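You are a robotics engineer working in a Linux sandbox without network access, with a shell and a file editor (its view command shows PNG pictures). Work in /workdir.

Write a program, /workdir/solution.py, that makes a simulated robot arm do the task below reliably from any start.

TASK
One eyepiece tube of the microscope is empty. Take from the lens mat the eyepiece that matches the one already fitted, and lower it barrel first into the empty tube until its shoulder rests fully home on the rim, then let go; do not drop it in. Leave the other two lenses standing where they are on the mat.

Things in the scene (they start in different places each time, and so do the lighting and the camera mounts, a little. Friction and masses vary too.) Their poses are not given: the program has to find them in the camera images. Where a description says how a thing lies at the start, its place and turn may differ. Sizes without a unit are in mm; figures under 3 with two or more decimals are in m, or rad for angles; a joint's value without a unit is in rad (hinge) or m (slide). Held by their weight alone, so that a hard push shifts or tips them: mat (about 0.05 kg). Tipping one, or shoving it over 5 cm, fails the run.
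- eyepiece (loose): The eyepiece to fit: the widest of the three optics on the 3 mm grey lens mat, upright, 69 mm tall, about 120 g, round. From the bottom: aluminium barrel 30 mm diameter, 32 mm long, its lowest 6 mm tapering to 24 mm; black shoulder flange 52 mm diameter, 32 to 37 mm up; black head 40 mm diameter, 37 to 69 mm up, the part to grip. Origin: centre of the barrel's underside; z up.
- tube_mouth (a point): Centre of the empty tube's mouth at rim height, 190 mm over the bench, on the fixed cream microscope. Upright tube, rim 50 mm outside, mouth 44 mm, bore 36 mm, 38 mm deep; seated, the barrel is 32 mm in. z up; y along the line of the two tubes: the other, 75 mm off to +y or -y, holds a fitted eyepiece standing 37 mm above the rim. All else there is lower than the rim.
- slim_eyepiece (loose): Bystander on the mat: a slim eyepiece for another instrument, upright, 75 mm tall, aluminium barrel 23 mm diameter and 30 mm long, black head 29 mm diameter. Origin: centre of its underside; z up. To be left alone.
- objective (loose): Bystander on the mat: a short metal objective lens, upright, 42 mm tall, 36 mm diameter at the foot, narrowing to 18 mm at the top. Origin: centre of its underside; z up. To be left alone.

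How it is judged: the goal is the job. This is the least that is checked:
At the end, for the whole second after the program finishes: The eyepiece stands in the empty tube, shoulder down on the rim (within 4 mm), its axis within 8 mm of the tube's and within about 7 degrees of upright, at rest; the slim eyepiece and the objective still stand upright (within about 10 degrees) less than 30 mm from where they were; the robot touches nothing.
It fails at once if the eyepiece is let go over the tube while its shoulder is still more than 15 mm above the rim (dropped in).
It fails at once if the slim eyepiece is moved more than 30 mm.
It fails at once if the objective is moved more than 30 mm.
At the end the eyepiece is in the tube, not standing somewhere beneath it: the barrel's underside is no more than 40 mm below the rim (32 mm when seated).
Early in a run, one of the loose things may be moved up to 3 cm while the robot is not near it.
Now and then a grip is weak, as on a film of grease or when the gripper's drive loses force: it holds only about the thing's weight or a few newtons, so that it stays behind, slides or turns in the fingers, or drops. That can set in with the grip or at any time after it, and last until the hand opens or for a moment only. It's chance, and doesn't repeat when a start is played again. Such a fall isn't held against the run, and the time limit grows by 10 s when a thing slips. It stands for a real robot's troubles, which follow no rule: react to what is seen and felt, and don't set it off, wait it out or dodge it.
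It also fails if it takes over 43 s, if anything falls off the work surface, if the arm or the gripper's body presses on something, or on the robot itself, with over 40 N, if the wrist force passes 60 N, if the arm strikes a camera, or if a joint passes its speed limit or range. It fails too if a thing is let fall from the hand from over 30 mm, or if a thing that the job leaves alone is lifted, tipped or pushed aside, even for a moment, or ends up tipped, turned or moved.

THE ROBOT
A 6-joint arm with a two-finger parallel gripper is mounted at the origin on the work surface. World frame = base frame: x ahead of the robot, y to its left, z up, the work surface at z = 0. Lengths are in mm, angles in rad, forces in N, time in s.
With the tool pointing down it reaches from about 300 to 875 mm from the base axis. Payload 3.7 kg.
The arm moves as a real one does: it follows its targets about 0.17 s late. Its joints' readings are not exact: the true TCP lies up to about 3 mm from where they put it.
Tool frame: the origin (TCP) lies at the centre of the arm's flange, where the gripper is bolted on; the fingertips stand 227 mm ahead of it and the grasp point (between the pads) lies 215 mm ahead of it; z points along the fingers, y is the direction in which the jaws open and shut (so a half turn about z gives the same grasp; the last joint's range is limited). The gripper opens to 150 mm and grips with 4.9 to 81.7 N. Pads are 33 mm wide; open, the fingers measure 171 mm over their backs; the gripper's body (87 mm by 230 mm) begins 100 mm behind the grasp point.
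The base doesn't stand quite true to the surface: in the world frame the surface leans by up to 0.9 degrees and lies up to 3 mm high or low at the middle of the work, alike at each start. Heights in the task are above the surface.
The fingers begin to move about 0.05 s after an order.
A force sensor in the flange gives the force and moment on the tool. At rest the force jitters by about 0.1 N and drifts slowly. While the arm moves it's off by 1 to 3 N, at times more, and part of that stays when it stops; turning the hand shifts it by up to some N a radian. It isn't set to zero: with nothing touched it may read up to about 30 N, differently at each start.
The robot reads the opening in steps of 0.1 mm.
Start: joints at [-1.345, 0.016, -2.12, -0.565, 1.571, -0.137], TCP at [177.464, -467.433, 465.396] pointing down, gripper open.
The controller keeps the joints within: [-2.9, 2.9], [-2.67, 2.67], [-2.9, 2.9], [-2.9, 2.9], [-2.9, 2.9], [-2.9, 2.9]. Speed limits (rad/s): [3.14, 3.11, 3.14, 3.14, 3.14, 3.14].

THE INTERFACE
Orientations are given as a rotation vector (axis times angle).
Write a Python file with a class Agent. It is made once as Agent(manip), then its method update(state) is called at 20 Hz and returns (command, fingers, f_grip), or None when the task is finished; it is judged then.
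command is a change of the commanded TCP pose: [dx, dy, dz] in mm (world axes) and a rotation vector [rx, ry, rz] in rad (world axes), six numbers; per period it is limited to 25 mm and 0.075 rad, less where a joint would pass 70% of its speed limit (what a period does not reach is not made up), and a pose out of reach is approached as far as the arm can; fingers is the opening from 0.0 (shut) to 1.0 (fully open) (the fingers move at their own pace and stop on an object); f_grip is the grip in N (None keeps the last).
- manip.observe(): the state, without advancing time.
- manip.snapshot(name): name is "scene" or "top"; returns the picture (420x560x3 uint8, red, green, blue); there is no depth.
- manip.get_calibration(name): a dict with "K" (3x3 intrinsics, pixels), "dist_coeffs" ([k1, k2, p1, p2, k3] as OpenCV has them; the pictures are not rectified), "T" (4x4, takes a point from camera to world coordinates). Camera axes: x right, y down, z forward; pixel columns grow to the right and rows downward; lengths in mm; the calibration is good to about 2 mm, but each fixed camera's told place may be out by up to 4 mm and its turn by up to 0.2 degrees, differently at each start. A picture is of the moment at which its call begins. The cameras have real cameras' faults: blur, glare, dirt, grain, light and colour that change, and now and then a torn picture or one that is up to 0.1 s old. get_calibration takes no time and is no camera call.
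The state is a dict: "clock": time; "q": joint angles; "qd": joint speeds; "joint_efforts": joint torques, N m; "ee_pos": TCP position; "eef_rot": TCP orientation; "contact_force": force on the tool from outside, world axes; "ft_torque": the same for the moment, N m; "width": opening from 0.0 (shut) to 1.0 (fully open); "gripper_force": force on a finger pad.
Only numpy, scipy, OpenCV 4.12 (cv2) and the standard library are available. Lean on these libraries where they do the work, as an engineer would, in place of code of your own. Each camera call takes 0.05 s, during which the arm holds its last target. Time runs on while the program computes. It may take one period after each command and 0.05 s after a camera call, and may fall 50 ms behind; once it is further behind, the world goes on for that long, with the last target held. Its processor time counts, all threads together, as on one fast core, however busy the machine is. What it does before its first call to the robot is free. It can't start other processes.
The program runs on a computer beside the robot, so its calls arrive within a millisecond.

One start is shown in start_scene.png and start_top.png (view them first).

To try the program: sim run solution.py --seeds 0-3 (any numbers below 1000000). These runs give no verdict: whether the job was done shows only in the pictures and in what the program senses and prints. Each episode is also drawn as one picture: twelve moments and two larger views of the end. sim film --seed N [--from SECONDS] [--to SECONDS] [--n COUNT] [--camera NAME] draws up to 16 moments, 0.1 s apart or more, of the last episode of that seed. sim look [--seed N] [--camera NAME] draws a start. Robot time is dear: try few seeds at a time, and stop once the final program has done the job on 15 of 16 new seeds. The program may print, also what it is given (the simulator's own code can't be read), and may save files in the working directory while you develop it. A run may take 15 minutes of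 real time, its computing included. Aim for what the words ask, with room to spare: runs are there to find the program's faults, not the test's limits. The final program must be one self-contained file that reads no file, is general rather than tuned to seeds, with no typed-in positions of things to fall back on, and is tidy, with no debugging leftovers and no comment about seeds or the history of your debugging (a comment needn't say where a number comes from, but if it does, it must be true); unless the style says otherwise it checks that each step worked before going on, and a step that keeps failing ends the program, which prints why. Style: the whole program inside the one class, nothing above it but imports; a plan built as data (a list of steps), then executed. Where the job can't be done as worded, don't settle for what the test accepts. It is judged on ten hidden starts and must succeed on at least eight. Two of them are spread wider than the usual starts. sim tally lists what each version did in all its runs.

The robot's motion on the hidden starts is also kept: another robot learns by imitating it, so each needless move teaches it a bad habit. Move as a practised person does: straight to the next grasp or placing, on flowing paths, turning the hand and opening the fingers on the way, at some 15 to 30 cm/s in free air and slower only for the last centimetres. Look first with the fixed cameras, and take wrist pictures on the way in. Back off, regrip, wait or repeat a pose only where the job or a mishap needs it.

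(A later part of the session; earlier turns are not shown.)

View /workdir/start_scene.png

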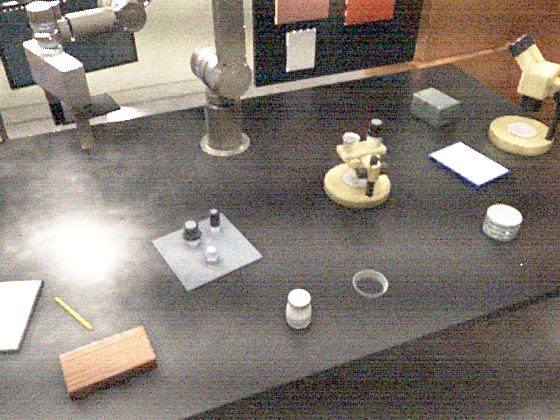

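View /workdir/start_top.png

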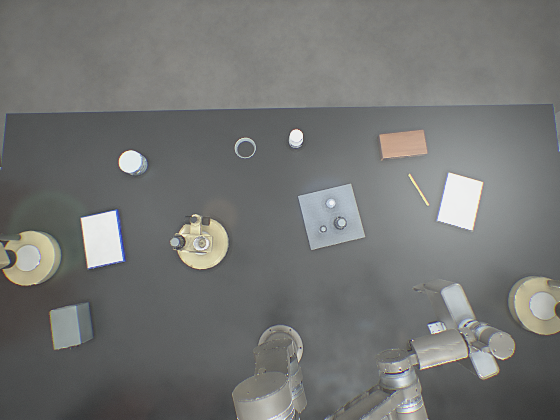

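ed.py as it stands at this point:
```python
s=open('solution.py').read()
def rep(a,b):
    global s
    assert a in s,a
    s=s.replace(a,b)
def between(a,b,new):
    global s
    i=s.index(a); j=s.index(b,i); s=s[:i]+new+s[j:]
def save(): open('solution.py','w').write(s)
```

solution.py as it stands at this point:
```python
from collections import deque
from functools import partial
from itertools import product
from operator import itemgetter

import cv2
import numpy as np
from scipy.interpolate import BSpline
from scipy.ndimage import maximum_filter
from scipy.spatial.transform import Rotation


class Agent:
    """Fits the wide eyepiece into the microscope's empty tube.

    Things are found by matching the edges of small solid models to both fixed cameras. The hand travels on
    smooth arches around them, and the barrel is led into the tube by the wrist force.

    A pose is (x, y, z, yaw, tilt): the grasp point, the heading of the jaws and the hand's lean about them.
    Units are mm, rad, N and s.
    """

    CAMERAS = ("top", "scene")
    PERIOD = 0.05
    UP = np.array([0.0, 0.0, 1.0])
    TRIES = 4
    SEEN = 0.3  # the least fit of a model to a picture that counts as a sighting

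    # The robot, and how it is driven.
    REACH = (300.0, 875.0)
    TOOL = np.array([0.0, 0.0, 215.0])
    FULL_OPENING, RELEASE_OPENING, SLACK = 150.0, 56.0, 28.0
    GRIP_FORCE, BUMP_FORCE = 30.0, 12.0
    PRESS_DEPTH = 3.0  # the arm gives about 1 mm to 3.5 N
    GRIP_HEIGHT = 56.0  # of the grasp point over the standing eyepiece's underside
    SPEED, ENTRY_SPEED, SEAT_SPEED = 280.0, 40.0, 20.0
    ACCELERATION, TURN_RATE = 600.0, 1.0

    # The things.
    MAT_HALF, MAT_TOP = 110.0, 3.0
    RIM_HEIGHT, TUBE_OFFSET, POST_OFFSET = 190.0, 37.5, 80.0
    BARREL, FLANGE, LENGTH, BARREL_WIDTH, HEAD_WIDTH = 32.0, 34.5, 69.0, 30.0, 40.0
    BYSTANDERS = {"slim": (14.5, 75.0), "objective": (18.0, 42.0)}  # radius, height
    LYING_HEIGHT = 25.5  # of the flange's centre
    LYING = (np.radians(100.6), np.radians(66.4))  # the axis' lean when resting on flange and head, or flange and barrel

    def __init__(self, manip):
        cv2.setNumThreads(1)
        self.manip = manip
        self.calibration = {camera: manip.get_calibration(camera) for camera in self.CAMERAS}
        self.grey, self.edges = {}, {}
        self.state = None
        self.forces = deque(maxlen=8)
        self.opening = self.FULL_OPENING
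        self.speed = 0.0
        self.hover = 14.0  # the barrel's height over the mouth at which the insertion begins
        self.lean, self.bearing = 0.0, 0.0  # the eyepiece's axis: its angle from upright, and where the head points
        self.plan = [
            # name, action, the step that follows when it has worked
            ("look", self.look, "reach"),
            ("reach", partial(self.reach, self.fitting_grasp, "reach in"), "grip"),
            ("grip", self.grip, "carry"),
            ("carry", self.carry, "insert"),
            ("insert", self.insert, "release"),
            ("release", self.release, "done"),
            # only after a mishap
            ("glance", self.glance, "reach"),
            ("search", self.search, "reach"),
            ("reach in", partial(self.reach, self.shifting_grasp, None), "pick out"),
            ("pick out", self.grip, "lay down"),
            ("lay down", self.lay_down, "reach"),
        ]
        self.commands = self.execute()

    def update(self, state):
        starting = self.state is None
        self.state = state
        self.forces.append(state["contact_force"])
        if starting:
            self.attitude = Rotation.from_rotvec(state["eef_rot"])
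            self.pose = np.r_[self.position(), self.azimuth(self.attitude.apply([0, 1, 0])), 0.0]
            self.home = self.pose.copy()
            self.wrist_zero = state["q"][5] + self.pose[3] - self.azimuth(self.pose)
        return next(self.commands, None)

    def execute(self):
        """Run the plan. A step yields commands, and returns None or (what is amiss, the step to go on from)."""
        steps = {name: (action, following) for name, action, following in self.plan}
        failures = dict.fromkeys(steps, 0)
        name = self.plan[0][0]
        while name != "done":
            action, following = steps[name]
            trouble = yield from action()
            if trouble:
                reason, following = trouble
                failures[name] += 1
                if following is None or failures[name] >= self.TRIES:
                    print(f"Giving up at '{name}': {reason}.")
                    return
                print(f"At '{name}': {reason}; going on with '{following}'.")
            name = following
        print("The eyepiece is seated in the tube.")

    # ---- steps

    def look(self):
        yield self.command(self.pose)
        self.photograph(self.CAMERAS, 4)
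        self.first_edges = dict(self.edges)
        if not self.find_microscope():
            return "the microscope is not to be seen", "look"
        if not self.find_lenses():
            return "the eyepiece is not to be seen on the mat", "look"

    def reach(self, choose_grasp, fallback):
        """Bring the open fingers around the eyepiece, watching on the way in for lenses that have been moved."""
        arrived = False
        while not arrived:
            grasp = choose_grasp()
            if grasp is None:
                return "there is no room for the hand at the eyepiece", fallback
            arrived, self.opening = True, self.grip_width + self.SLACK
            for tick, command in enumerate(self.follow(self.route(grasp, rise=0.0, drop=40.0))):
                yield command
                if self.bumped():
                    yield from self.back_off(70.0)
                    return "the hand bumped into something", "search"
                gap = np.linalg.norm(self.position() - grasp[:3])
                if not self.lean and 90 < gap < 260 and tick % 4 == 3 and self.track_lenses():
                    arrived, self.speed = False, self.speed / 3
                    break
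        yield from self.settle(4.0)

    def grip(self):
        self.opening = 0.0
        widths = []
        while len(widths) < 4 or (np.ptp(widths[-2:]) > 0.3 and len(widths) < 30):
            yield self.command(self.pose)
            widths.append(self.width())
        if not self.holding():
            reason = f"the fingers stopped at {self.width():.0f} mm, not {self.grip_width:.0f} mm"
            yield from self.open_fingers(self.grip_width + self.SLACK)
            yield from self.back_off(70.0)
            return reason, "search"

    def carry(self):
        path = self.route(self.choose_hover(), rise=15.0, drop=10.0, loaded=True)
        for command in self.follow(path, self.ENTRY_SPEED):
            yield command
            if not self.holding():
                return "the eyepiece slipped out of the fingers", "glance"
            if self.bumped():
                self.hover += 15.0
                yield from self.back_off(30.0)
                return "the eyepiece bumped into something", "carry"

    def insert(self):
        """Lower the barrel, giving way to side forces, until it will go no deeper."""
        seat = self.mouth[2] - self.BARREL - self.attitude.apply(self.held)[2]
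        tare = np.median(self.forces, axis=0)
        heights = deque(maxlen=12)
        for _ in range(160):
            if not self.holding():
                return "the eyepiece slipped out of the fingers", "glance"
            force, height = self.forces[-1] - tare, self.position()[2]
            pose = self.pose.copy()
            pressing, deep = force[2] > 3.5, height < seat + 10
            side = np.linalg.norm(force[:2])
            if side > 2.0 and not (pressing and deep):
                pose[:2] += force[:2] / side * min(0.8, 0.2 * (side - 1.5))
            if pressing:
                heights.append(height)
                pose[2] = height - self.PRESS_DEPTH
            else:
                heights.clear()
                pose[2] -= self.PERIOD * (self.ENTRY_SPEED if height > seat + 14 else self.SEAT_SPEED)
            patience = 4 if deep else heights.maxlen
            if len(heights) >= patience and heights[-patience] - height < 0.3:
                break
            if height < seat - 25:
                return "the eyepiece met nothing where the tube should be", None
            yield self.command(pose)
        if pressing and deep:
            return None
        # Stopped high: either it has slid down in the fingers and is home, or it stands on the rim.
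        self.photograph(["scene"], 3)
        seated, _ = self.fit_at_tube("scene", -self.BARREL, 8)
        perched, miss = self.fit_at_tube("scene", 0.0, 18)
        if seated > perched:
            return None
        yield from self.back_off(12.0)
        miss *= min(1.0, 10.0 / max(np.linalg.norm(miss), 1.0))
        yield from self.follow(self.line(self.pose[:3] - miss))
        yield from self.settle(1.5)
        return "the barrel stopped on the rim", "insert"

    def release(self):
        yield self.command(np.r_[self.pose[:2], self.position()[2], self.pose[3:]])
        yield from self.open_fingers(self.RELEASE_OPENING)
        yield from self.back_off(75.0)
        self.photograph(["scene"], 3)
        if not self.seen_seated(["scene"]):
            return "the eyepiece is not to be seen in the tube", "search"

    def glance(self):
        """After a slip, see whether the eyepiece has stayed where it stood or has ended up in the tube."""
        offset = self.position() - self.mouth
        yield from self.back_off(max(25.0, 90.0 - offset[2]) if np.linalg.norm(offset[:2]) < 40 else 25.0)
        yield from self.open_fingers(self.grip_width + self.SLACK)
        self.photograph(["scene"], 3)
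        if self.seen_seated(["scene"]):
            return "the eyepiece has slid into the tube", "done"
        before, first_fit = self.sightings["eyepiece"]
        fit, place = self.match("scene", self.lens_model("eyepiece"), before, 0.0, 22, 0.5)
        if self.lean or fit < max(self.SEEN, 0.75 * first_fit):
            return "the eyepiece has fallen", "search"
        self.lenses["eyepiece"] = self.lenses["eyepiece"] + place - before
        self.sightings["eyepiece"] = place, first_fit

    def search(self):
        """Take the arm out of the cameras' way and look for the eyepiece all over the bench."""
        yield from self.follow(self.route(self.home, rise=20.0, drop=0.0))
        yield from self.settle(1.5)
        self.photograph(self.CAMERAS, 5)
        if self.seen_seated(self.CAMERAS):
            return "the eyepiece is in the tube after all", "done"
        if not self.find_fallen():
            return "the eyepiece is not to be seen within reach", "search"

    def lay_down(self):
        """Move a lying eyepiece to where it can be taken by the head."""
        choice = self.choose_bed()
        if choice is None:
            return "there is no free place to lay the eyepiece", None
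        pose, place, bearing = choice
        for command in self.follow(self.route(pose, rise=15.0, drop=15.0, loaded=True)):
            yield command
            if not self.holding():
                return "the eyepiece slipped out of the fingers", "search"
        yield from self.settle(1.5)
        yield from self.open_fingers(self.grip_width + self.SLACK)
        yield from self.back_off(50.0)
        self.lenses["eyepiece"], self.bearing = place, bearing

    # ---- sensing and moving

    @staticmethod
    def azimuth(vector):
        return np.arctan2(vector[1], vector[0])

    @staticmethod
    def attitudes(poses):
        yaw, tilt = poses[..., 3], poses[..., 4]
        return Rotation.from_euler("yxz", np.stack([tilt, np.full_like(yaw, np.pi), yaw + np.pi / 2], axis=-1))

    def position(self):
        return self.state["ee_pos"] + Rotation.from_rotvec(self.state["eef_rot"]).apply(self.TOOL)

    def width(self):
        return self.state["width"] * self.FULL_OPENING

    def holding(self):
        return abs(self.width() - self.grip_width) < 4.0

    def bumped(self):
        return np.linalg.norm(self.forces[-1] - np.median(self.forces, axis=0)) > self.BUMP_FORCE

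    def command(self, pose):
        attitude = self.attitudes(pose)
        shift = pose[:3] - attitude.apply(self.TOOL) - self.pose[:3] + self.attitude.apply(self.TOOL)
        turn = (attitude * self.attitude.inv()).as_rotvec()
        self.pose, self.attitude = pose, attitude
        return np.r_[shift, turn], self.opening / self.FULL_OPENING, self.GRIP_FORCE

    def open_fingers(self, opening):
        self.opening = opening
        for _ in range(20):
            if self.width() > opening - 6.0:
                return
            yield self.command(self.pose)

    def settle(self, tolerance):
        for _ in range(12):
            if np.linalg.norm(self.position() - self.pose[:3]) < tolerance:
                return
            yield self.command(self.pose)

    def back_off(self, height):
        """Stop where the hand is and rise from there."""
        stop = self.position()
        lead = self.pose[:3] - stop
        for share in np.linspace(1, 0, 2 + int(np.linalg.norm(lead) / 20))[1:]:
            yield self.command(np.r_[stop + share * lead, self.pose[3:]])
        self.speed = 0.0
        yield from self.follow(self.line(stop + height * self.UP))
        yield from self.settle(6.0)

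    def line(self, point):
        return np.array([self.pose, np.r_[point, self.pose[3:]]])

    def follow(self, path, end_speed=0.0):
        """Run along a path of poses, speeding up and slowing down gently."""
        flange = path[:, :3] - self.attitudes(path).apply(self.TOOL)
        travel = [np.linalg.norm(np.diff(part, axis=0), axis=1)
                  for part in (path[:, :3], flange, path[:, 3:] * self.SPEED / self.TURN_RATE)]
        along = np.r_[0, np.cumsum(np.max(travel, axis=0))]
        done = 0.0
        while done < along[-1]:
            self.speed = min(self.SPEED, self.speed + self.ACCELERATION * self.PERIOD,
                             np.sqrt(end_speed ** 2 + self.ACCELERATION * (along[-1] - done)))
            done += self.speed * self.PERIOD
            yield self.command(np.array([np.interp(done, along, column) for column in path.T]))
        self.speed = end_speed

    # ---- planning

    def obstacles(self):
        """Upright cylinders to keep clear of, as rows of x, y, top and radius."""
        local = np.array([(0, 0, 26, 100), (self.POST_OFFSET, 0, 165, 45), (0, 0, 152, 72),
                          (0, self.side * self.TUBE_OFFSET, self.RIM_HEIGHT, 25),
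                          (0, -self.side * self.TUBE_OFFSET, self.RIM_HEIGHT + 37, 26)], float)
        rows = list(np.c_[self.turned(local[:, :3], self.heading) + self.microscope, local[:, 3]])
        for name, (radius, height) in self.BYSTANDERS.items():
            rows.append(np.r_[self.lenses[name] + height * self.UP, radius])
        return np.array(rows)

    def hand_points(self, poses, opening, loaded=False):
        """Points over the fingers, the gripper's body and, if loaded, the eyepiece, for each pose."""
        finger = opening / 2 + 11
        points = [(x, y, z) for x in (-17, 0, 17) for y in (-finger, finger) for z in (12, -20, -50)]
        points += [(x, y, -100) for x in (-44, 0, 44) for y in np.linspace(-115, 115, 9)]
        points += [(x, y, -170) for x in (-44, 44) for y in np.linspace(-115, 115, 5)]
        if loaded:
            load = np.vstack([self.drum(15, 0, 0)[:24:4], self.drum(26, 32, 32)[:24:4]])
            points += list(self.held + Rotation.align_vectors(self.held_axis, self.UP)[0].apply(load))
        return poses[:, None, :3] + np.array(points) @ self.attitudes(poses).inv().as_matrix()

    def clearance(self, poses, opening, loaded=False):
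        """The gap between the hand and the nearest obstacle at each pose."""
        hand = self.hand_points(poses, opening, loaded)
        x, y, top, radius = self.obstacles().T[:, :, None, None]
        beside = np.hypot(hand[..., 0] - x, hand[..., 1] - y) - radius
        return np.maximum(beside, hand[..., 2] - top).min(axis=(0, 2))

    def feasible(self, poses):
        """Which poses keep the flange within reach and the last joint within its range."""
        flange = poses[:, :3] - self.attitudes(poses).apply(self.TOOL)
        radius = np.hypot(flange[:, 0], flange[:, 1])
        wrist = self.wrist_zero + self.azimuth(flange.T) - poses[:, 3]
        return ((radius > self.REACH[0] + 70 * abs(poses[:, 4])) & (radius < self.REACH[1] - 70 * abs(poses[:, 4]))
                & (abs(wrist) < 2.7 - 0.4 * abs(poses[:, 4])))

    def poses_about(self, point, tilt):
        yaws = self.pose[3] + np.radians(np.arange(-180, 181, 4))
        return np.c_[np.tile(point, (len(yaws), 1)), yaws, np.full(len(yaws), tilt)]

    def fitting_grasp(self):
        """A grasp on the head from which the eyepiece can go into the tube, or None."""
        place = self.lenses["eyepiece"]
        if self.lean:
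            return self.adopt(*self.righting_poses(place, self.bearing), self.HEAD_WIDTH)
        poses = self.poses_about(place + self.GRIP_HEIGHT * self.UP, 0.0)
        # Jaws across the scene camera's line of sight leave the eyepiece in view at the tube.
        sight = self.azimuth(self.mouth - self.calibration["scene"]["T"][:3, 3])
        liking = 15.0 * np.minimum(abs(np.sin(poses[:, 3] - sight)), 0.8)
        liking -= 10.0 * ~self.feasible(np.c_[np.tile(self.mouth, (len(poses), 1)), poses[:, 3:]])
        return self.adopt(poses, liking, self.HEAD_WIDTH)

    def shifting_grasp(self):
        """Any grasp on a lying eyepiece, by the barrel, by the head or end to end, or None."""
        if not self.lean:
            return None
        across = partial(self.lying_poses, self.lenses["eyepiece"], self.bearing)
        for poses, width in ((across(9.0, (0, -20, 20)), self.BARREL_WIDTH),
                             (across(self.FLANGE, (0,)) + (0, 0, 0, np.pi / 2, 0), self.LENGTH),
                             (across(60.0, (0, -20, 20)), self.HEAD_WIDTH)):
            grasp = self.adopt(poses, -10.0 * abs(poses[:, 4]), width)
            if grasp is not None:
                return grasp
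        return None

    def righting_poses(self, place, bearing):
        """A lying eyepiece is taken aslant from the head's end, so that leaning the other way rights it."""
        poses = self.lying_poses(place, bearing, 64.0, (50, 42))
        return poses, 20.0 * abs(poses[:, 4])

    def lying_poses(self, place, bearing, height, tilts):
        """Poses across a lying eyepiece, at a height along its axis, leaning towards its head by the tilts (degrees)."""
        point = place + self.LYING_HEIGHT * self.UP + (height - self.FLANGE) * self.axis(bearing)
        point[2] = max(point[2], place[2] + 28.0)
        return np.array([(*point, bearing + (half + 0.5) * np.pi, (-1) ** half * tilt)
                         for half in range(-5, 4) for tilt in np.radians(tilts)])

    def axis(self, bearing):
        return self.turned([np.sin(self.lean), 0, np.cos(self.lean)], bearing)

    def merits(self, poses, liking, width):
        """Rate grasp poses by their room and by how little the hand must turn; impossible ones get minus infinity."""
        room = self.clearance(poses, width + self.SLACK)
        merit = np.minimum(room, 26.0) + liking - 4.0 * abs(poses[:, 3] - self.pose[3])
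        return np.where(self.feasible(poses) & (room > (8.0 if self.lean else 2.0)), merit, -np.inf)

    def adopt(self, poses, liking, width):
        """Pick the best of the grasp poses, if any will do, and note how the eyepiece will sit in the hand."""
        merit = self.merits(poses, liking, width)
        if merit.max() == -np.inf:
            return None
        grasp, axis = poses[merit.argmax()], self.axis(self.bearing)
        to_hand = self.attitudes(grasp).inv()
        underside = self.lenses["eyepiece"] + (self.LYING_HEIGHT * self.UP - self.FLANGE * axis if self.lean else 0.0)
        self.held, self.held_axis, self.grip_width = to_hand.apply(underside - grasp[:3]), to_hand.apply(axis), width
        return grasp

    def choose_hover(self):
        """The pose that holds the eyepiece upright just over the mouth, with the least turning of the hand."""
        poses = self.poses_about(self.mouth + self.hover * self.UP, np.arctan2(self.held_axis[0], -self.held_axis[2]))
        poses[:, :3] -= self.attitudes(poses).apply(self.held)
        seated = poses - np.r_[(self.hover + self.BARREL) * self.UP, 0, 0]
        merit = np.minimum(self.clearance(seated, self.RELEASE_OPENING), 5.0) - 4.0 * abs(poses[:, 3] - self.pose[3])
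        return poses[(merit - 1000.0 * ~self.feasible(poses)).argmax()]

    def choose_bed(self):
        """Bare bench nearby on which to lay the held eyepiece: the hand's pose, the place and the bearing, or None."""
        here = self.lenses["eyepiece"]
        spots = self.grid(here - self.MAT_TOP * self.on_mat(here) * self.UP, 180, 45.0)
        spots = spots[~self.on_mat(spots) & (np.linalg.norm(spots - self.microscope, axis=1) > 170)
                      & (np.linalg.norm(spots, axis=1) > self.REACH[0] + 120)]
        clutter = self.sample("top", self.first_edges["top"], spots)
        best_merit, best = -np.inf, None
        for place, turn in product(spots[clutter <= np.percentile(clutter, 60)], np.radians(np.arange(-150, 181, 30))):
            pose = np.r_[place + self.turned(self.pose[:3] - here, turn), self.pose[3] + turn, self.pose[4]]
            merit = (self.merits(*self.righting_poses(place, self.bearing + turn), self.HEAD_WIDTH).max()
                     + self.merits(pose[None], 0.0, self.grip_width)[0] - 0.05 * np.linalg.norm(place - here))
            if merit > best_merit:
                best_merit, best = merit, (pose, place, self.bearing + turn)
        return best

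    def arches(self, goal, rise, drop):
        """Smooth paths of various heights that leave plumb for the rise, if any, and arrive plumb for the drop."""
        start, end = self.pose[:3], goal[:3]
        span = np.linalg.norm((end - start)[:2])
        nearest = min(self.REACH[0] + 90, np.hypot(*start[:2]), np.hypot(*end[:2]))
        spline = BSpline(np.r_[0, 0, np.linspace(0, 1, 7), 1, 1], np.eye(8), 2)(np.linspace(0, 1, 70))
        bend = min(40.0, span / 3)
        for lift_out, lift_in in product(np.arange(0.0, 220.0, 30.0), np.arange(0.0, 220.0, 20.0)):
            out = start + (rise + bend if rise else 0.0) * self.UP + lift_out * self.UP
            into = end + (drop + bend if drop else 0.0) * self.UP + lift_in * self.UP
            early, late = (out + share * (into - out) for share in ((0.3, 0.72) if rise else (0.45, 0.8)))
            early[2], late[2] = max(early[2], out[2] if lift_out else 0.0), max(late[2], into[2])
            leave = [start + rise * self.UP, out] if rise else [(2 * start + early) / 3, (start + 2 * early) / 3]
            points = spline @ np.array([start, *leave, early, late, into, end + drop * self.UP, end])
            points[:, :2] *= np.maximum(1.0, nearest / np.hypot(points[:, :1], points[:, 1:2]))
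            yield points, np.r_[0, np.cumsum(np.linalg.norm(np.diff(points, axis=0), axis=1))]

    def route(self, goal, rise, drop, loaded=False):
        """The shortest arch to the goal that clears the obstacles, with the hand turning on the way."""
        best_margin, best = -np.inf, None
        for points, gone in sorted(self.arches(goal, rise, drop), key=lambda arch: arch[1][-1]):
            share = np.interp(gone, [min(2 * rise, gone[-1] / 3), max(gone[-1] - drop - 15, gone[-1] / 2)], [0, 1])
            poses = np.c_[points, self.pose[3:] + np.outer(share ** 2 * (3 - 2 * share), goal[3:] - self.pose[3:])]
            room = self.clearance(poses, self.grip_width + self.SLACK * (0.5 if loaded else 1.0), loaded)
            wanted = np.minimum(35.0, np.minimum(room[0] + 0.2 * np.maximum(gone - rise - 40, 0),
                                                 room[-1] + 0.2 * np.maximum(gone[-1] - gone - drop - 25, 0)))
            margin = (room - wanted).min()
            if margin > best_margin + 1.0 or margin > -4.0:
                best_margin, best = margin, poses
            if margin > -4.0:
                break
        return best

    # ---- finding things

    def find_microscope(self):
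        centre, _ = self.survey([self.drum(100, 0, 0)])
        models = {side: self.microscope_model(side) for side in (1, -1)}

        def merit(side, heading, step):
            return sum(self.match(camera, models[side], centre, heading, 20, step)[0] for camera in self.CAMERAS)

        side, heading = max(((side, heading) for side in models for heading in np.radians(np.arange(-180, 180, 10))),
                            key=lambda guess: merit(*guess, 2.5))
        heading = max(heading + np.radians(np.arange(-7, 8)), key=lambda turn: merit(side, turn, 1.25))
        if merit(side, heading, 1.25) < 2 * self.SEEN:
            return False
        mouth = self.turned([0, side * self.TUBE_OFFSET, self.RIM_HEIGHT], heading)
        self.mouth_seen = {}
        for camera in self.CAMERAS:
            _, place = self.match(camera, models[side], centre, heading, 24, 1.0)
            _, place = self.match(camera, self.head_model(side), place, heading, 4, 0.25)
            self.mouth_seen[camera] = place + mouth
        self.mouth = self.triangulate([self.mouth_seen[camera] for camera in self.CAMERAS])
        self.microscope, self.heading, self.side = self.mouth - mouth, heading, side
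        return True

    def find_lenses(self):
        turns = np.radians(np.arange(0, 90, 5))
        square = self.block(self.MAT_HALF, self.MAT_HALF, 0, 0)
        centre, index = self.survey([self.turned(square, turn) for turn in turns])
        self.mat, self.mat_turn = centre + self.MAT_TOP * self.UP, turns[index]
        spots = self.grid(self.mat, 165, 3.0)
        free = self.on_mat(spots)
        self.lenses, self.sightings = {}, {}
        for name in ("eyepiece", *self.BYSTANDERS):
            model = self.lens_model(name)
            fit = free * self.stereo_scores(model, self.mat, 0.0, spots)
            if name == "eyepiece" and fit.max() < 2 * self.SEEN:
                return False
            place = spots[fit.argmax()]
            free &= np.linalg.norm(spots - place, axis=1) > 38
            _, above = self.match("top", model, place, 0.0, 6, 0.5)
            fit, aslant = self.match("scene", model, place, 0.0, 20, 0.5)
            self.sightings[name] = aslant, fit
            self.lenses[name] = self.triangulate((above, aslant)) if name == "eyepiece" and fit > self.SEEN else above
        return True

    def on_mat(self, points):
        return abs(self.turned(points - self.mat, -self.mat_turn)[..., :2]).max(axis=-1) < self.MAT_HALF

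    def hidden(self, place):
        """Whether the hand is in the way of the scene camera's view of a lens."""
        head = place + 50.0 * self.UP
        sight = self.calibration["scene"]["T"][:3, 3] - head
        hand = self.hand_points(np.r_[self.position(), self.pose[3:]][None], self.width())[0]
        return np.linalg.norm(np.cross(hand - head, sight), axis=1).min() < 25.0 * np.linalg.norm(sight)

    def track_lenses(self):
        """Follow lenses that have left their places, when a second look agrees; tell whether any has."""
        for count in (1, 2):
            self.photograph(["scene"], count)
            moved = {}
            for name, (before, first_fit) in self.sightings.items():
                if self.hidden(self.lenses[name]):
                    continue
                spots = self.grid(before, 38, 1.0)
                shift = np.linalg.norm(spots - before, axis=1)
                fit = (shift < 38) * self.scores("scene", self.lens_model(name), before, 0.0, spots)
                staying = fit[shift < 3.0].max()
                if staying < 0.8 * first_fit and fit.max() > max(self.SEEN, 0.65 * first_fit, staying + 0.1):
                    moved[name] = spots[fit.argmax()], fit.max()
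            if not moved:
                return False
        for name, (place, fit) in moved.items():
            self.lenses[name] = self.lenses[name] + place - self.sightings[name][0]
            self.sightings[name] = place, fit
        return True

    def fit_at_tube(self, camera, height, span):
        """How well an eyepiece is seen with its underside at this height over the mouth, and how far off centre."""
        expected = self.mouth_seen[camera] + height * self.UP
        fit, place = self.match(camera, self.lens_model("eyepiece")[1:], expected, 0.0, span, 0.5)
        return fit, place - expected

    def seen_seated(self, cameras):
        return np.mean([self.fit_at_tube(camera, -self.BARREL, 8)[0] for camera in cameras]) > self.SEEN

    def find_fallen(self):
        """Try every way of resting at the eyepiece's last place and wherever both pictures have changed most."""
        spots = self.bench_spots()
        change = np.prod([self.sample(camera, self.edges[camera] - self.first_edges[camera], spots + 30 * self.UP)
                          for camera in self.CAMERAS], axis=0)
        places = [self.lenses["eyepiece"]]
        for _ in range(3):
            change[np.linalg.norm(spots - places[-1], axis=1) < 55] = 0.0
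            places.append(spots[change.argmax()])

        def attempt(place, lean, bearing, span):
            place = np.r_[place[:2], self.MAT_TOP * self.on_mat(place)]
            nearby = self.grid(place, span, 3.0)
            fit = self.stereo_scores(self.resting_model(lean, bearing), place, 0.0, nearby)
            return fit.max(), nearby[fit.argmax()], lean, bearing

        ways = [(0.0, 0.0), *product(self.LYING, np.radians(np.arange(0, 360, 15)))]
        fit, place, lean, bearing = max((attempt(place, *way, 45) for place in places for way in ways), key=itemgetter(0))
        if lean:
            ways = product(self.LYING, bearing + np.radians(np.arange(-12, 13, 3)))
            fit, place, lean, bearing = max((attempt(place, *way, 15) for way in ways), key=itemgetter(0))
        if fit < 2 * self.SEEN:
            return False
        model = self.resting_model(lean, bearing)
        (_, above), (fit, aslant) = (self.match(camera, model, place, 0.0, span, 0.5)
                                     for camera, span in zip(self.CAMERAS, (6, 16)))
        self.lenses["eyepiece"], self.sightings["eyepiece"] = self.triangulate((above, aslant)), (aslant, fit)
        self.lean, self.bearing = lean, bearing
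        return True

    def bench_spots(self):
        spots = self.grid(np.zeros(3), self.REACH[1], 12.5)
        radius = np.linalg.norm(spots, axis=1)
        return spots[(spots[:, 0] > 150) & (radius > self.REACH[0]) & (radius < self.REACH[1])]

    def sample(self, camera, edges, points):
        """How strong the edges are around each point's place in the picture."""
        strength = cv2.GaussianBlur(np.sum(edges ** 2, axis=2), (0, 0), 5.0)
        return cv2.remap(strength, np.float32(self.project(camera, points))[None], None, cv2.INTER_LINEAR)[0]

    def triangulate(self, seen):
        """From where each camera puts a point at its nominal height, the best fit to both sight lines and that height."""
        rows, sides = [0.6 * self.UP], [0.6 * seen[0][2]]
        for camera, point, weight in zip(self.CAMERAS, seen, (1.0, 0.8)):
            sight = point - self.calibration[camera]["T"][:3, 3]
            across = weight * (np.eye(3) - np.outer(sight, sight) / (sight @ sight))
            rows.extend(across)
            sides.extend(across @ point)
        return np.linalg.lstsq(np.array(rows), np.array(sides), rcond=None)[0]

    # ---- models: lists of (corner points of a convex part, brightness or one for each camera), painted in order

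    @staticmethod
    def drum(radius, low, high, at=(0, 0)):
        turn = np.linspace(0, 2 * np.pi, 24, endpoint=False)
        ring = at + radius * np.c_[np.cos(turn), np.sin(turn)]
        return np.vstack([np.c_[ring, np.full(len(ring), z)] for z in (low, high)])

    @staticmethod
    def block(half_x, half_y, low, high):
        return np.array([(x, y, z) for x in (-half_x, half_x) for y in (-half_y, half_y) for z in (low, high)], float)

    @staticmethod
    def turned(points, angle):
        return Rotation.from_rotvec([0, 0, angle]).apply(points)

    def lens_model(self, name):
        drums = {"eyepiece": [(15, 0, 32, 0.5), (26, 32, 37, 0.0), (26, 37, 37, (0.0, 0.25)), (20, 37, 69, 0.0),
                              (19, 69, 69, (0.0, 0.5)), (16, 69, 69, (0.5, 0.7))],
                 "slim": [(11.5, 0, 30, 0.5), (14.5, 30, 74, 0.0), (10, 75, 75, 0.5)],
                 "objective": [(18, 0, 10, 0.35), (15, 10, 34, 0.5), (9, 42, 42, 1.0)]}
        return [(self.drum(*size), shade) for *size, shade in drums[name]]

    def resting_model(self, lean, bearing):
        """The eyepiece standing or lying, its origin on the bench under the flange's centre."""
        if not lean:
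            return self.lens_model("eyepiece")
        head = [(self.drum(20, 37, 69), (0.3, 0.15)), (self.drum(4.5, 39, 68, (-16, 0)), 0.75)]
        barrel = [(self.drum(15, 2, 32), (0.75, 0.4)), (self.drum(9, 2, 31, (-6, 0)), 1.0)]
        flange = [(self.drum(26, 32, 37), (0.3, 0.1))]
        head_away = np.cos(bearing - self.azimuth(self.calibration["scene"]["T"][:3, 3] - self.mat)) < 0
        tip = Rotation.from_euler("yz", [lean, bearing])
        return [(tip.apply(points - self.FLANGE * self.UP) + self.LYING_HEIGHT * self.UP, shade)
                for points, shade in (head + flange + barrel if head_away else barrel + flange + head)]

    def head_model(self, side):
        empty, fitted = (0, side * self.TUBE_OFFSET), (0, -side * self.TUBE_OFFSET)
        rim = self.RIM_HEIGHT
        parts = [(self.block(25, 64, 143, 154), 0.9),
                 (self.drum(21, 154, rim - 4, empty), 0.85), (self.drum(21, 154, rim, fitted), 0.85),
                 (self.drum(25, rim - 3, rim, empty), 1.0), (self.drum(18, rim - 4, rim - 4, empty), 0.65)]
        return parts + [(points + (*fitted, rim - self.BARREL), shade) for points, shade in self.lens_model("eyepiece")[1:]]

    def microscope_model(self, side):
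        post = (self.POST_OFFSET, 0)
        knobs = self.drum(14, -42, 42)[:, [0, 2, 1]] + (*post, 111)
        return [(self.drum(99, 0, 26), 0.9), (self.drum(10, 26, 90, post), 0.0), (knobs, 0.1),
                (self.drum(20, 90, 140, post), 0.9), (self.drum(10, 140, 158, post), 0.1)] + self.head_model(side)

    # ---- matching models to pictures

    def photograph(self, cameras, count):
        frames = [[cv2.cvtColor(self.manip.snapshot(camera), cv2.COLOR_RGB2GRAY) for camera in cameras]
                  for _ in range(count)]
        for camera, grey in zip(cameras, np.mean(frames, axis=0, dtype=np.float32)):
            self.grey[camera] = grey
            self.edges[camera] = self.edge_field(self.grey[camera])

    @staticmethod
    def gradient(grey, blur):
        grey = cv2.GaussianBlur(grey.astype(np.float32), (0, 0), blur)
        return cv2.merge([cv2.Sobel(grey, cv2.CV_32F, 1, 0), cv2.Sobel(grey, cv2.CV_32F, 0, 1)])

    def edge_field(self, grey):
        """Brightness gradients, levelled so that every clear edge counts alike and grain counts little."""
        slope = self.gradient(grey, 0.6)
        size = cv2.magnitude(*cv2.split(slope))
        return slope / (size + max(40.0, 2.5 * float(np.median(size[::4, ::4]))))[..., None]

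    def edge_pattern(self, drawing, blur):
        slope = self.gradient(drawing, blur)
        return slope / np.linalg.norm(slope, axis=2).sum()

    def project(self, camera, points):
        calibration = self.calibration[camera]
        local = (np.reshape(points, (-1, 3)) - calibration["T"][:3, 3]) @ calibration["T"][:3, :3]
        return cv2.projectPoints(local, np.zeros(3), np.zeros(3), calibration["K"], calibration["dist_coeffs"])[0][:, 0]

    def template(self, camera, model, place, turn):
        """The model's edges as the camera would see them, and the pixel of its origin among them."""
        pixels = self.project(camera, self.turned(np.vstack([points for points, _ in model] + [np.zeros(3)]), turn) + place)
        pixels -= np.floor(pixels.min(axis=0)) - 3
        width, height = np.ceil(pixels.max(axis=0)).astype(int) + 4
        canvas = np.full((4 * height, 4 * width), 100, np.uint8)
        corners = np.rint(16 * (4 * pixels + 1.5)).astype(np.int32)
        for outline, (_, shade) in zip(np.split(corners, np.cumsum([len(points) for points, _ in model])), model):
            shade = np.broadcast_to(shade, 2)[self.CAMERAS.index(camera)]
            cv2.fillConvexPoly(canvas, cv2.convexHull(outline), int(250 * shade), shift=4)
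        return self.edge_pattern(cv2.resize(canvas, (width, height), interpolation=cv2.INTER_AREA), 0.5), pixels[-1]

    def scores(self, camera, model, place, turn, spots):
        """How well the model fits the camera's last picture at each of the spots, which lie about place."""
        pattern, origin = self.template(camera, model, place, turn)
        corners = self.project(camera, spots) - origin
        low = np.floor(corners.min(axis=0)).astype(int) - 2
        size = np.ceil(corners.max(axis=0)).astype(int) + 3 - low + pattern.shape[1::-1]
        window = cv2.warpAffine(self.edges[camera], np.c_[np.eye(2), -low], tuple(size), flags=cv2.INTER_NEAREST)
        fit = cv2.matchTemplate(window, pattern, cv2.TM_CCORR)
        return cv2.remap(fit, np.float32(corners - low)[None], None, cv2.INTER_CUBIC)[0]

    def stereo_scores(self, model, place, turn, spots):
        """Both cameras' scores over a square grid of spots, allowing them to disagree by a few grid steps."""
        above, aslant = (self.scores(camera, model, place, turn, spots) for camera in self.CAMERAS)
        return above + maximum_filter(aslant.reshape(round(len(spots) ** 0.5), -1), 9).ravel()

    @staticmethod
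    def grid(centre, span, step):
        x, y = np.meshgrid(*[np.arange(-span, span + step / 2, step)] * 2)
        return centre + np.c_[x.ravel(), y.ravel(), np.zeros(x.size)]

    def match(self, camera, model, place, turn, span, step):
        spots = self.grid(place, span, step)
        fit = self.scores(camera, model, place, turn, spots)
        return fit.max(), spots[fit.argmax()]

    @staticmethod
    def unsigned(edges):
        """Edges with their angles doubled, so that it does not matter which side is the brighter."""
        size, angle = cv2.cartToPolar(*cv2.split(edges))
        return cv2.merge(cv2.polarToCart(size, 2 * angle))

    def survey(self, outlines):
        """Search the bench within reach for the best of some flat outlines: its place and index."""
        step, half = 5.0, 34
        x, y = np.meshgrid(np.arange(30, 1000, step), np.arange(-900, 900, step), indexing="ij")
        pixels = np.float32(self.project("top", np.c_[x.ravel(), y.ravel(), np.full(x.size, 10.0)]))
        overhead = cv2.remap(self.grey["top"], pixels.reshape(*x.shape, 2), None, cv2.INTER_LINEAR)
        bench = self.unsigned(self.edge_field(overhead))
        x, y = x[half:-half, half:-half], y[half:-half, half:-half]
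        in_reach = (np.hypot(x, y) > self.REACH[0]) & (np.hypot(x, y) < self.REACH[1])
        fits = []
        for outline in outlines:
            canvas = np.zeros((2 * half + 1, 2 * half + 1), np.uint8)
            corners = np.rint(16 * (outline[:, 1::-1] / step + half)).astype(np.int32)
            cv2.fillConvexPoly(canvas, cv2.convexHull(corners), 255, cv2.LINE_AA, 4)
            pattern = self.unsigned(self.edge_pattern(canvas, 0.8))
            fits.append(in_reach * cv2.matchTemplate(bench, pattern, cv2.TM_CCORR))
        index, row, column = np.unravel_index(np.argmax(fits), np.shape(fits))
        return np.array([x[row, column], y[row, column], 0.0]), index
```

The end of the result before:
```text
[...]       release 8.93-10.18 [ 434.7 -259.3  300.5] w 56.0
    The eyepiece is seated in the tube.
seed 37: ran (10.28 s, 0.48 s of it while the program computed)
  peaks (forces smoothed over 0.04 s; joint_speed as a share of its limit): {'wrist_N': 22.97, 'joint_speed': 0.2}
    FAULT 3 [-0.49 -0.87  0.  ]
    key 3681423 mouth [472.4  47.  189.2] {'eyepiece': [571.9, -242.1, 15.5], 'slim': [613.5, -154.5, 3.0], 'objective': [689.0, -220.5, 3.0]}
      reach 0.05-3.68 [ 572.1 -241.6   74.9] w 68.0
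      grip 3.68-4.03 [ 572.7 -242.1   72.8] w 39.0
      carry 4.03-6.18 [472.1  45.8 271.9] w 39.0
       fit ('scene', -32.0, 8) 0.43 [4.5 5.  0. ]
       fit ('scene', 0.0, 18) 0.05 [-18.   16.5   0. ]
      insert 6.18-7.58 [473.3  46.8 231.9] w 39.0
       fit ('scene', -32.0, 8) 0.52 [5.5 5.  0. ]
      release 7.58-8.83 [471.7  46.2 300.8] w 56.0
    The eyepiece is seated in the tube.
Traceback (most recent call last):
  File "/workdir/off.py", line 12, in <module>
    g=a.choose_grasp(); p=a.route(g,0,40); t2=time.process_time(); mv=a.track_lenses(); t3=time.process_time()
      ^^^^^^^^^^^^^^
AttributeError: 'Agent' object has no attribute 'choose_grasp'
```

```bash
cd /workdir; python - <<'E'
import ed; from ed import *
rep('''        yield from self.open_fingers(self.RELEASE_OPENING)
''','''        yield from self.open_fingers(self.RELEASE_OPENING)
        if self.holding():
            return "the fingers have not opened", "release"
''')
rep('''        yield from self.follow(self.route(self.home, rise=20.0, drop=0.0))
        yield from self.settle(1.5)
''','''        if not np.allclose(self.pose, self.home):
            yield from self.follow(self.route(self.home, rise=20.0, drop=0.0))
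            yield from self.settle(1.5)
        yield self.command(self.pose)
''')
rep("                self.hover += 15.0\n","                self.hover += 15.0  # it may have slid down in the fingers\n")
rep("    def look(self):\n",'    def look(self):\n        """Find the empty tube and the three lenses with both cameras."""\n')
rep("    def grip(self):\n",'    def grip(self):\n        """Close the fingers and check by their opening what they hold."""\n')
rep("    def carry(self):\n",'    def carry(self):\n        """Lift the eyepiece and bring it over the mouth in one arch."""\n')
rep("    def release(self):\n",'    def release(self):\n        """Stop pressing, let go, rise clear and see that the eyepiece has stayed."""\n')
rep("    def command(self, pose):\n",'    def command(self, pose):\n        """The order that takes the commanded pose to this one."""\n')
rep("    def find_microscope(self):\n",'    def find_microscope(self):\n        """Find the round base, then its heading and which tube is empty, then the mouth."""\n')
rep("    def find_lenses(self):\n",'    def find_lenses(self):\n        """Find the mat, then each lens on it."""\n')
rep("    FULL_OPENING, RELEASE_OPENING, SLACK = 150.0, 56.0, 28.0\n","    FULL_OPENING, RELEASE_OPENING = 150.0, 56.0\n    SLACK = 28.0  # how much wider than the part to grip the fingers open\n")
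rep("    LYING = (np.radians(100.6), np.radians(66.4))  # the axis' lean when resting on flange and head, or flange and barrel","    LYING = (np.radians(100.6), np.radians(66.4))  # its lean when resting on flange and head, or flange and barrel")
rep("        fit, place, lean, bearing = max((attempt(place, *way, 45) for place in places for way in ways), key=itemgetter(0))","        attempts = [attempt(place, *way, 45) for place in places for way in ways]\n        fit, place, lean, bearing = max(attempts, key=itemgetter(0))")
rep('''        pixels = self.project(camera, self.turned(np.vstack([points for points, _ in model] + [np.zeros(3)]), turn) + place)
''','''        cloud = np.vstack([points for points, _ in model] + [np.zeros(3)])
        pixels = self.project(camera, self.turned(cloud, turn) + place)
''')
rep('''        return parts + [(points + (*fitted, rim - self.BARREL), shade) for points, shade in self.lens_model("eyepiece")[1:]]''','''        twin = self.lens_model("eyepiece")[1:]
        return parts + [(points + (*fitted, rim - self.BARREL), shade) for points, shade in twin]''')
rep('''            self.lenses[name] = self.triangulate((above, aslant)) if name == "eyepiece" and fit > self.SEEN else above''','''            in_both = name == "eyepiece" and fit > self.SEEN
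            self.lenses[name] = self.triangulate((above, aslant)) if in_both else above''')
rep('''"""From where each camera puts a point at its nominal height, the best fit to both sight lines and that height."""''','''"""Given where each camera puts a point at its nominal height, fit both sight lines and that height."""''')
rep("            self.edges[camera] = self.edge_field(self.grey[camera])","            self.edges[camera] = self.edge_field(grey)")
save()
E
awk 'length>120{print FNR": "length}' solution.py; wc -l solution.py; sed -n '/def width/,/def hand_points/p' solution.py; sim run solution.py --seeds 1000-1007
```

```text
398: 121
760 solution.py
    def width(self):
        return self.state["width"] * self.FULL_OPENING

    def holding(self):
        return abs(self.width() - self.grip_width) < 4.0

    def bumped(self):
        return np.linalg.norm(self.forces[-1] - np.median(self.forces, axis=0)) > self.BUMP_FORCE

    def command(self, pose):
        """The order that takes the commanded pose to this one."""
        attitude = self.attitudes(pose)
        shift = pose[:3] - attitude.apply(self.TOOL) - self.pose[:3] + self.attitude.apply(self.TOOL)
        turn = (attitude * self.attitude.inv()).as_rotvec()
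        self.pose, self.attitude = pose, attitude
        return np.r_[shift, turn], self.opening / self.FULL_OPENING, self.GRIP_FORCE

    def open_fingers(self, opening):
        self.opening = opening
        for _ in range(20):
            if self.width() > opening - 6.0:
                return
            yield self.command(self.pose)

    def settle(self, tolerance):
        for _ in range(12):
            if np.linalg.norm(self.position() - self.pose[:3]) < tolerance:
                return
            yield self.command(self.pose)

    def back_off(self, height):
        """Stop where the hand is and rise from there."""
        stop = self.position()
        lead = self.pose[:3] - stop
        for share in np.linspace(1, 0, 2 + int(np.linalg.norm(lead) / 20))[1:]:
            yield self.command(np.r_[stop + share * lead, self.pose[3:]])
        self.speed = 0.0
        yield from self.follow(self.line(stop + height * self.UP))
        yield from self.settle(6.0)

    def line(self, point):
        return np.array([self.pose, np.r_[point, self.pose[3:]]])

    def follow(self, path, end_speed=0.0):
        """Run along a path of poses, speeding up and slowing down gently."""
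        flange = path[:, :3] - self.attitudes(path).apply(self.TOOL)
        travel = [np.linalg.norm(np.diff(part, axis=0), axis=1)
                  for part in (path[:, :3], flange, path[:, 3:] * self.SPEED / self.TURN_RATE)]
        along = np.r_[0, np.cumsum(np.max(travel, axis=0))]
        done = 0.0
        while done < along[-1]:
            self.speed = min(self.SPEED, self.speed + self.ACCELERATION * self.PERIOD,
                             np.sqrt(end_speed ** 2 + self.ACCELERATION * (along[-1] - done)))
            done += self.speed * self.PERIOD
            yield self.command(np.array([np.interp(done, along, column) for column in path.T]))
        self.speed = end_speed

    # ---- planning

    def obstacles(self):
        """Upright cylinders to keep clear of, as rows of x, y, top and radius."""
        local = np.array([(0, 0, 26, 100), (self.POST_OFFSET, 0, 165, 45), (0, 0, 152, 72),
                          (0, self.side * self.TUBE_OFFSET, self.RIM_HEIGHT, 25),
                          (0, -self.side * self.TUBE_OFFSET, self.RIM_HEIGHT + 37, 26)], float)
        rows = list(np.c_[self.turned(local[:, :3], self.heading) + self.microscope, local[:, 3]])
        for name, (radius, height) in self.BYSTANDERS.items():
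            rows.append(np.r_[self.lenses[name] + height * self.UP, radius])
        return np.array(rows)

    def hand_points(self, poses, opening, loaded=False):
seed 1000: ran (10.99 s, 0.49 s of it while the program computed)
  peaks (forces smoothed over 0.04 s; joint_speed as a share of its limit): {'wrist_N': 11.23, 'joint_speed': 0.18}
  printed:
    The eyepiece is seated in the tube.
seed 1001: ran (12.18 s, 0.53 s of it while the program computed)
  peaks (forces smoothed over 0.04 s; joint_speed as a share of its limit): {'wrist_N': 9.71, 'joint_speed': 0.24}
  printed:
    The eyepiece is seated in the tube.
seed 1002: ran (10.45 s, 0.5 s of it while the program computed)
  peaks (forces smoothed over 0.04 s; joint_speed as a share of its limit): {'wrist_N': 10.11, 'joint_speed': 0.17}
  printed:
    The eyepiece is seated in the tube.
seed 1003: ran (11.45 s, 0.45 s of it while the program computed)
  peaks (forces smoothed over 0.04 s; joint_speed as a share of its limit): {'wrist_N': 13.0, 'joint_speed': 0.21}
  printed:
    The eyepiece is seated in the tube.
seed 1004: ran (12.62 s, 0.57 s of it while the program computed)
  peaks (forces smoothed over 0.04 s; joint_speed as a share of its limit): {'wrist_N': 13.03, 'joint_speed': 0.23}
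  printed:
    The eyepiece is seated in the tube.
seed 1005: ran (12.38 s, 0.48 s of it while the program computed)
  peaks (forces smoothed over 0.04 s; joint_speed as a share of its limit): {'wrist_N': 13.68, 'joint_speed': 0.34}
  printed:
    The eyepiece is seated in the tube.
seed 1006: ran (10.42 s, 0.47 s of it while the program computed)
  peaks (forces smoothed over 0.04 s; joint_speed as a share of its limit): {'wrist_N': 8.28, 'joint_speed': 0.21}
  printed:
    The eyepiece is seated in the tube.
seed 1007: ran (10.51 s, 0.46 s of it while the program computed)
  peaks (forces smoothed over 0.04 s; joint_speed as a share of its limit): {'wrist_N': 12.21, 'joint_speed': 0.17}
  printed:
    The eyepiece is seated in the tube.
seed 1000 drawn, picture: /workdir/pics/film_61_1000.png
seed 1001 drawn, picture: /workdir/pics/film_61_1001.png
seed 1002 drawn, picture: /workdir/pics/film_61_1002.png
seed 1003 drawn, picture: /workdir/pics/film_61_1003.png
seed 1004 drawn, picture: /workdir/pics/film_61_1004.png
seed 1005 drawn, picture: /workdir/pics/film_61_1005.png
seed 1006 drawn, picture: /workdir/pics/film_61_1006.png
seed 1007 drawn, picture: /workdir/pics/film_61_1007.png
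8 run
```

```bash
cd /workdir; sim run solution.py --seeds 1008-1015 | grep -v -E "drawn|printed"; sim tally; python - <<'E'
import cv2,glob,numpy as np
I=[]
for k in range(1000,1016):
    im=cv2.imread(glob.glob('pics/film_*_%d.png'%k)[0])[675:,600:][60:360,110:510].copy(); cv2.putText(im,str(k),(3,15),0,.5,(0,255,255)); I.append(im)
cv2.imwrite('a.png',np.vstack([np.hstack(I[i:i+4]) for i in range(0,16,4)]))
E
```

View /workdir/a.png

```text
seed 1008: ran (10.12 s, 0.47 s of it while the program computed)
  peaks (forces smoothed over 0.04 s; joint_speed as a share of its limit): {'wrist_N': 7.24, 'joint_speed': 0.28}
    The eyepiece is seated in the tube.
seed 1009: ran (12.48 s, 0.53 s of it while the program computed)
  peaks (forces smoothed over 0.04 s; joint_speed as a share of its limit): {'wrist_N': 12.5, 'joint_speed': 0.23}
    The eyepiece is seated in the tube.
seed 1010: ran (10.54 s, 0.49 s of it while the program computed)
  peaks (forces smoothed over 0.04 s; joint_speed as a share of its limit): {'wrist_N': 8.31, 'joint_speed': 0.31}
    The eyepiece is seated in the tube.
seed 1011: ran (10.52 s, 0.53 s of it while the program computed)
  peaks (forces smoothed over 0.04 s; joint_speed as a share of its limit): {'wrist_N': 10.04, 'joint_speed': 0.24}
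    The eyepiece is seated in the tube.
seed 1012: ran (12.28 s, 0.53 s of it while the program computed)
  peaks (forces smoothed over 0.04 s; joint_speed as a share of its limit): {'wrist_N': 9.07, 'joint_speed': 0.3}
    The eyepiece is seated in the tube.
seed 1013: ran (12.68 s, 0.53 s of it while the program computed)
  peaks (forces smoothed over 0.04 s; joint_speed as a share of its limit): {'wrist_N': 8.23, 'joint_speed': 0.23}
    The eyepiece is seated in the tube.
seed 1014: ran (11.07 s, 0.47 s of it while the program computed)
  peaks (forces smoothed over 0.04 s; joint_speed as a share of its limit): {'wrist_N': 9.42, 'joint_speed': 0.18}
    The eyepiece is seated in the tube.
seed 1015: ran (10.64 s, 0.44 s of it while the program computed)
  peaks (forces smoothed over 0.04 s; joint_speed as a share of its limit): {'wrist_N': 16.99, 'joint_speed': 0.2}
    The eyepiece is seated in the tube.
8 run
version 1, grab.py: 4 runs, on seeds 0-3; peak wrist force 0 N, highest fall 0 mm, largest shift of a thing to be left alone 0 mm
version 2, grab.py: 20 runs, on seeds 4-23; peak wrist force 0 N, highest fall 0 mm, largest shift of a thing to be left alone 0 mm
version 3, dev.py: 2 runs, on seeds 0-1; peak wrist force 12 N, highest fall 0 mm, largest shift of a thing to be left alone 0 mm
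version 4, dev.py: 8 runs, on seeds 2-9; peak wrist force 18 N, highest fall 0 mm, largest shift of a thing to be left alone 0 mm
version 5, dev.py: 1 runs, on seeds 10; peak wrist force 3 N, highest fall 79 mm, largest shift of a thing to be left alone 0 mm
version 6, dev.py: 7 runs, on seeds 11-17; peak wrist force 10 N, highest fall 187 mm, largest shift of a thing to be left alone 0 mm
version 7, dev.py: 3 runs, on seeds 13-14,16; peak wrist force 15 N, highest fall 178 mm, largest shift of a thing to be left alone 0 mm
version 8, dev.py: 2 runs, on seeds 30-31; peak wrist force 10 N, highest fall 0 mm, largest shift of a thing to be left alone 0 mm
version 9, dev.py: 2 runs, on seeds 32-33; peak wrist force 10 N, highest fall 0 mm, largest shift of a thing to be left alone 0 mm
version 10, dev.py: 2 runs, on seeds 34-35; peak wrist force 17 N, highest fall 0 mm, largest shift of a thing to be left alone 0 mm
version 11, dev.py: 2 runs, on seeds 36-37; peak wrist force 23 N, highest fall 0 mm, largest shift of a thing to be left alone 0 mm
version 12, solution.py as it stands: 16 runs, on seeds 1000-1015; peak wrist force 17 N, highest fall 0 mm, largest shift of a thing to be left alone 0 mm
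```

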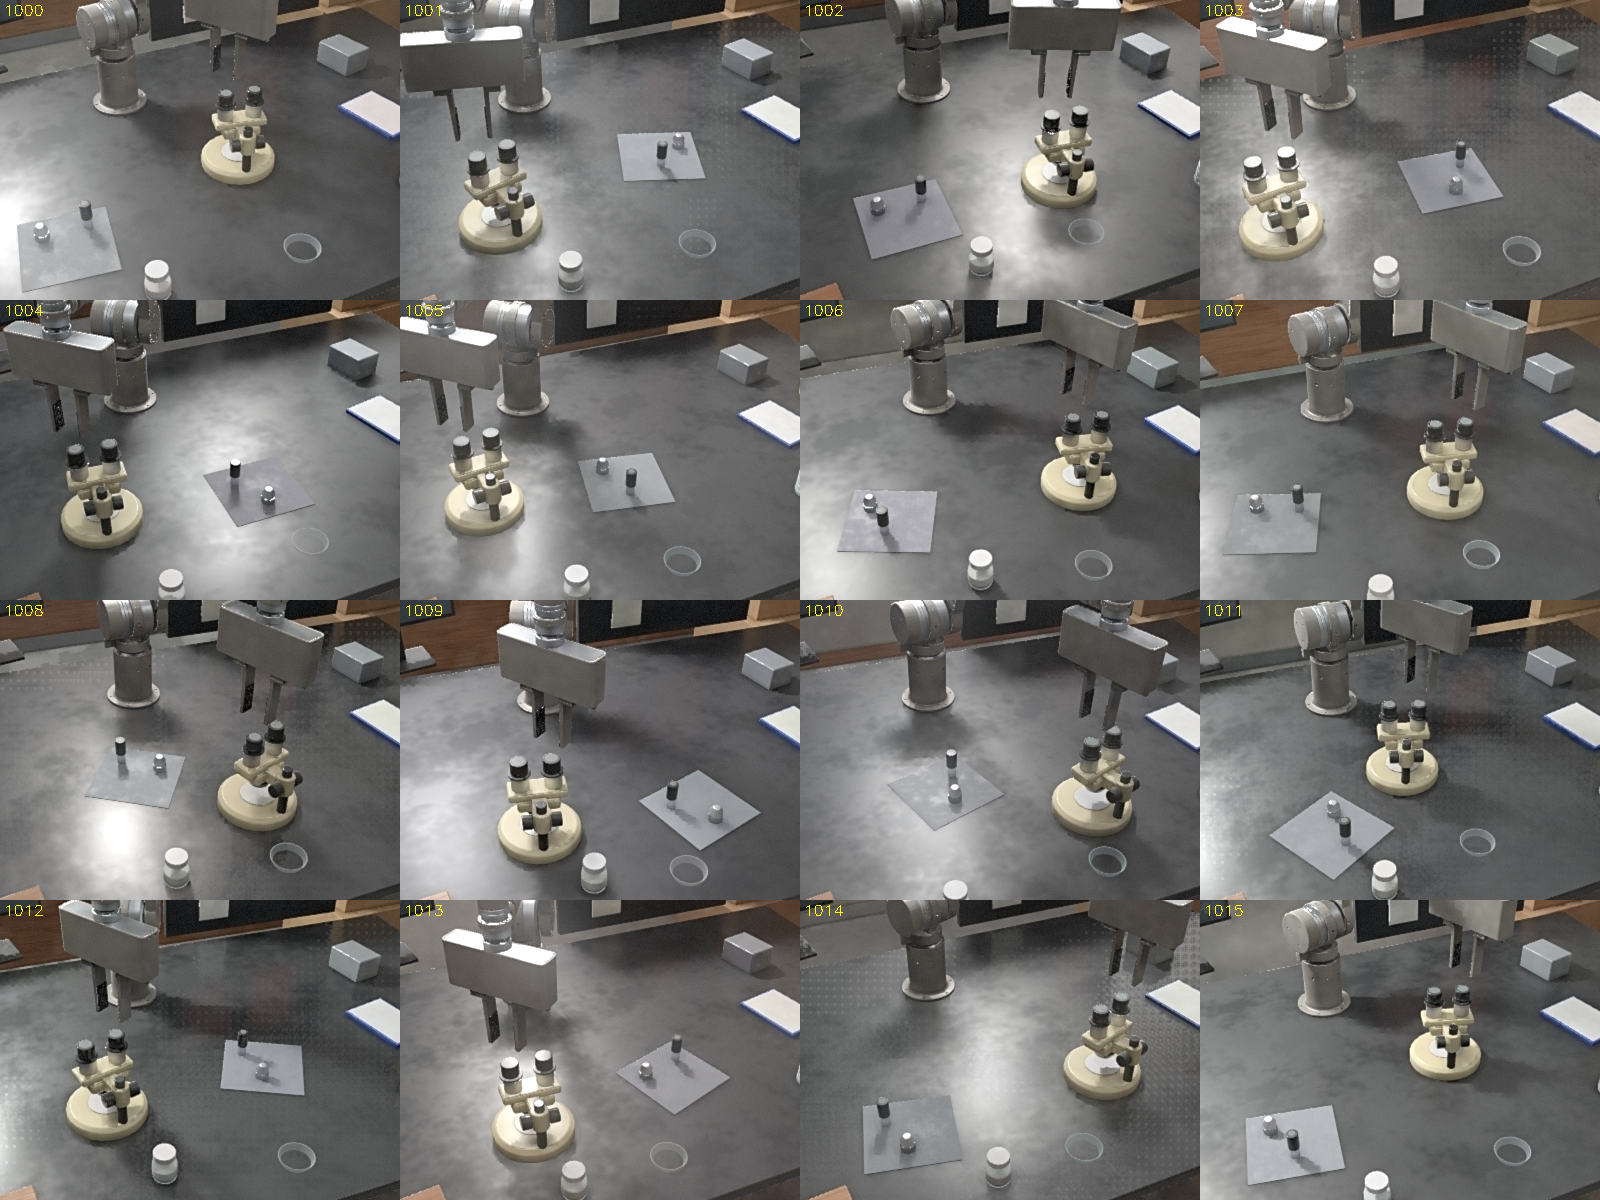

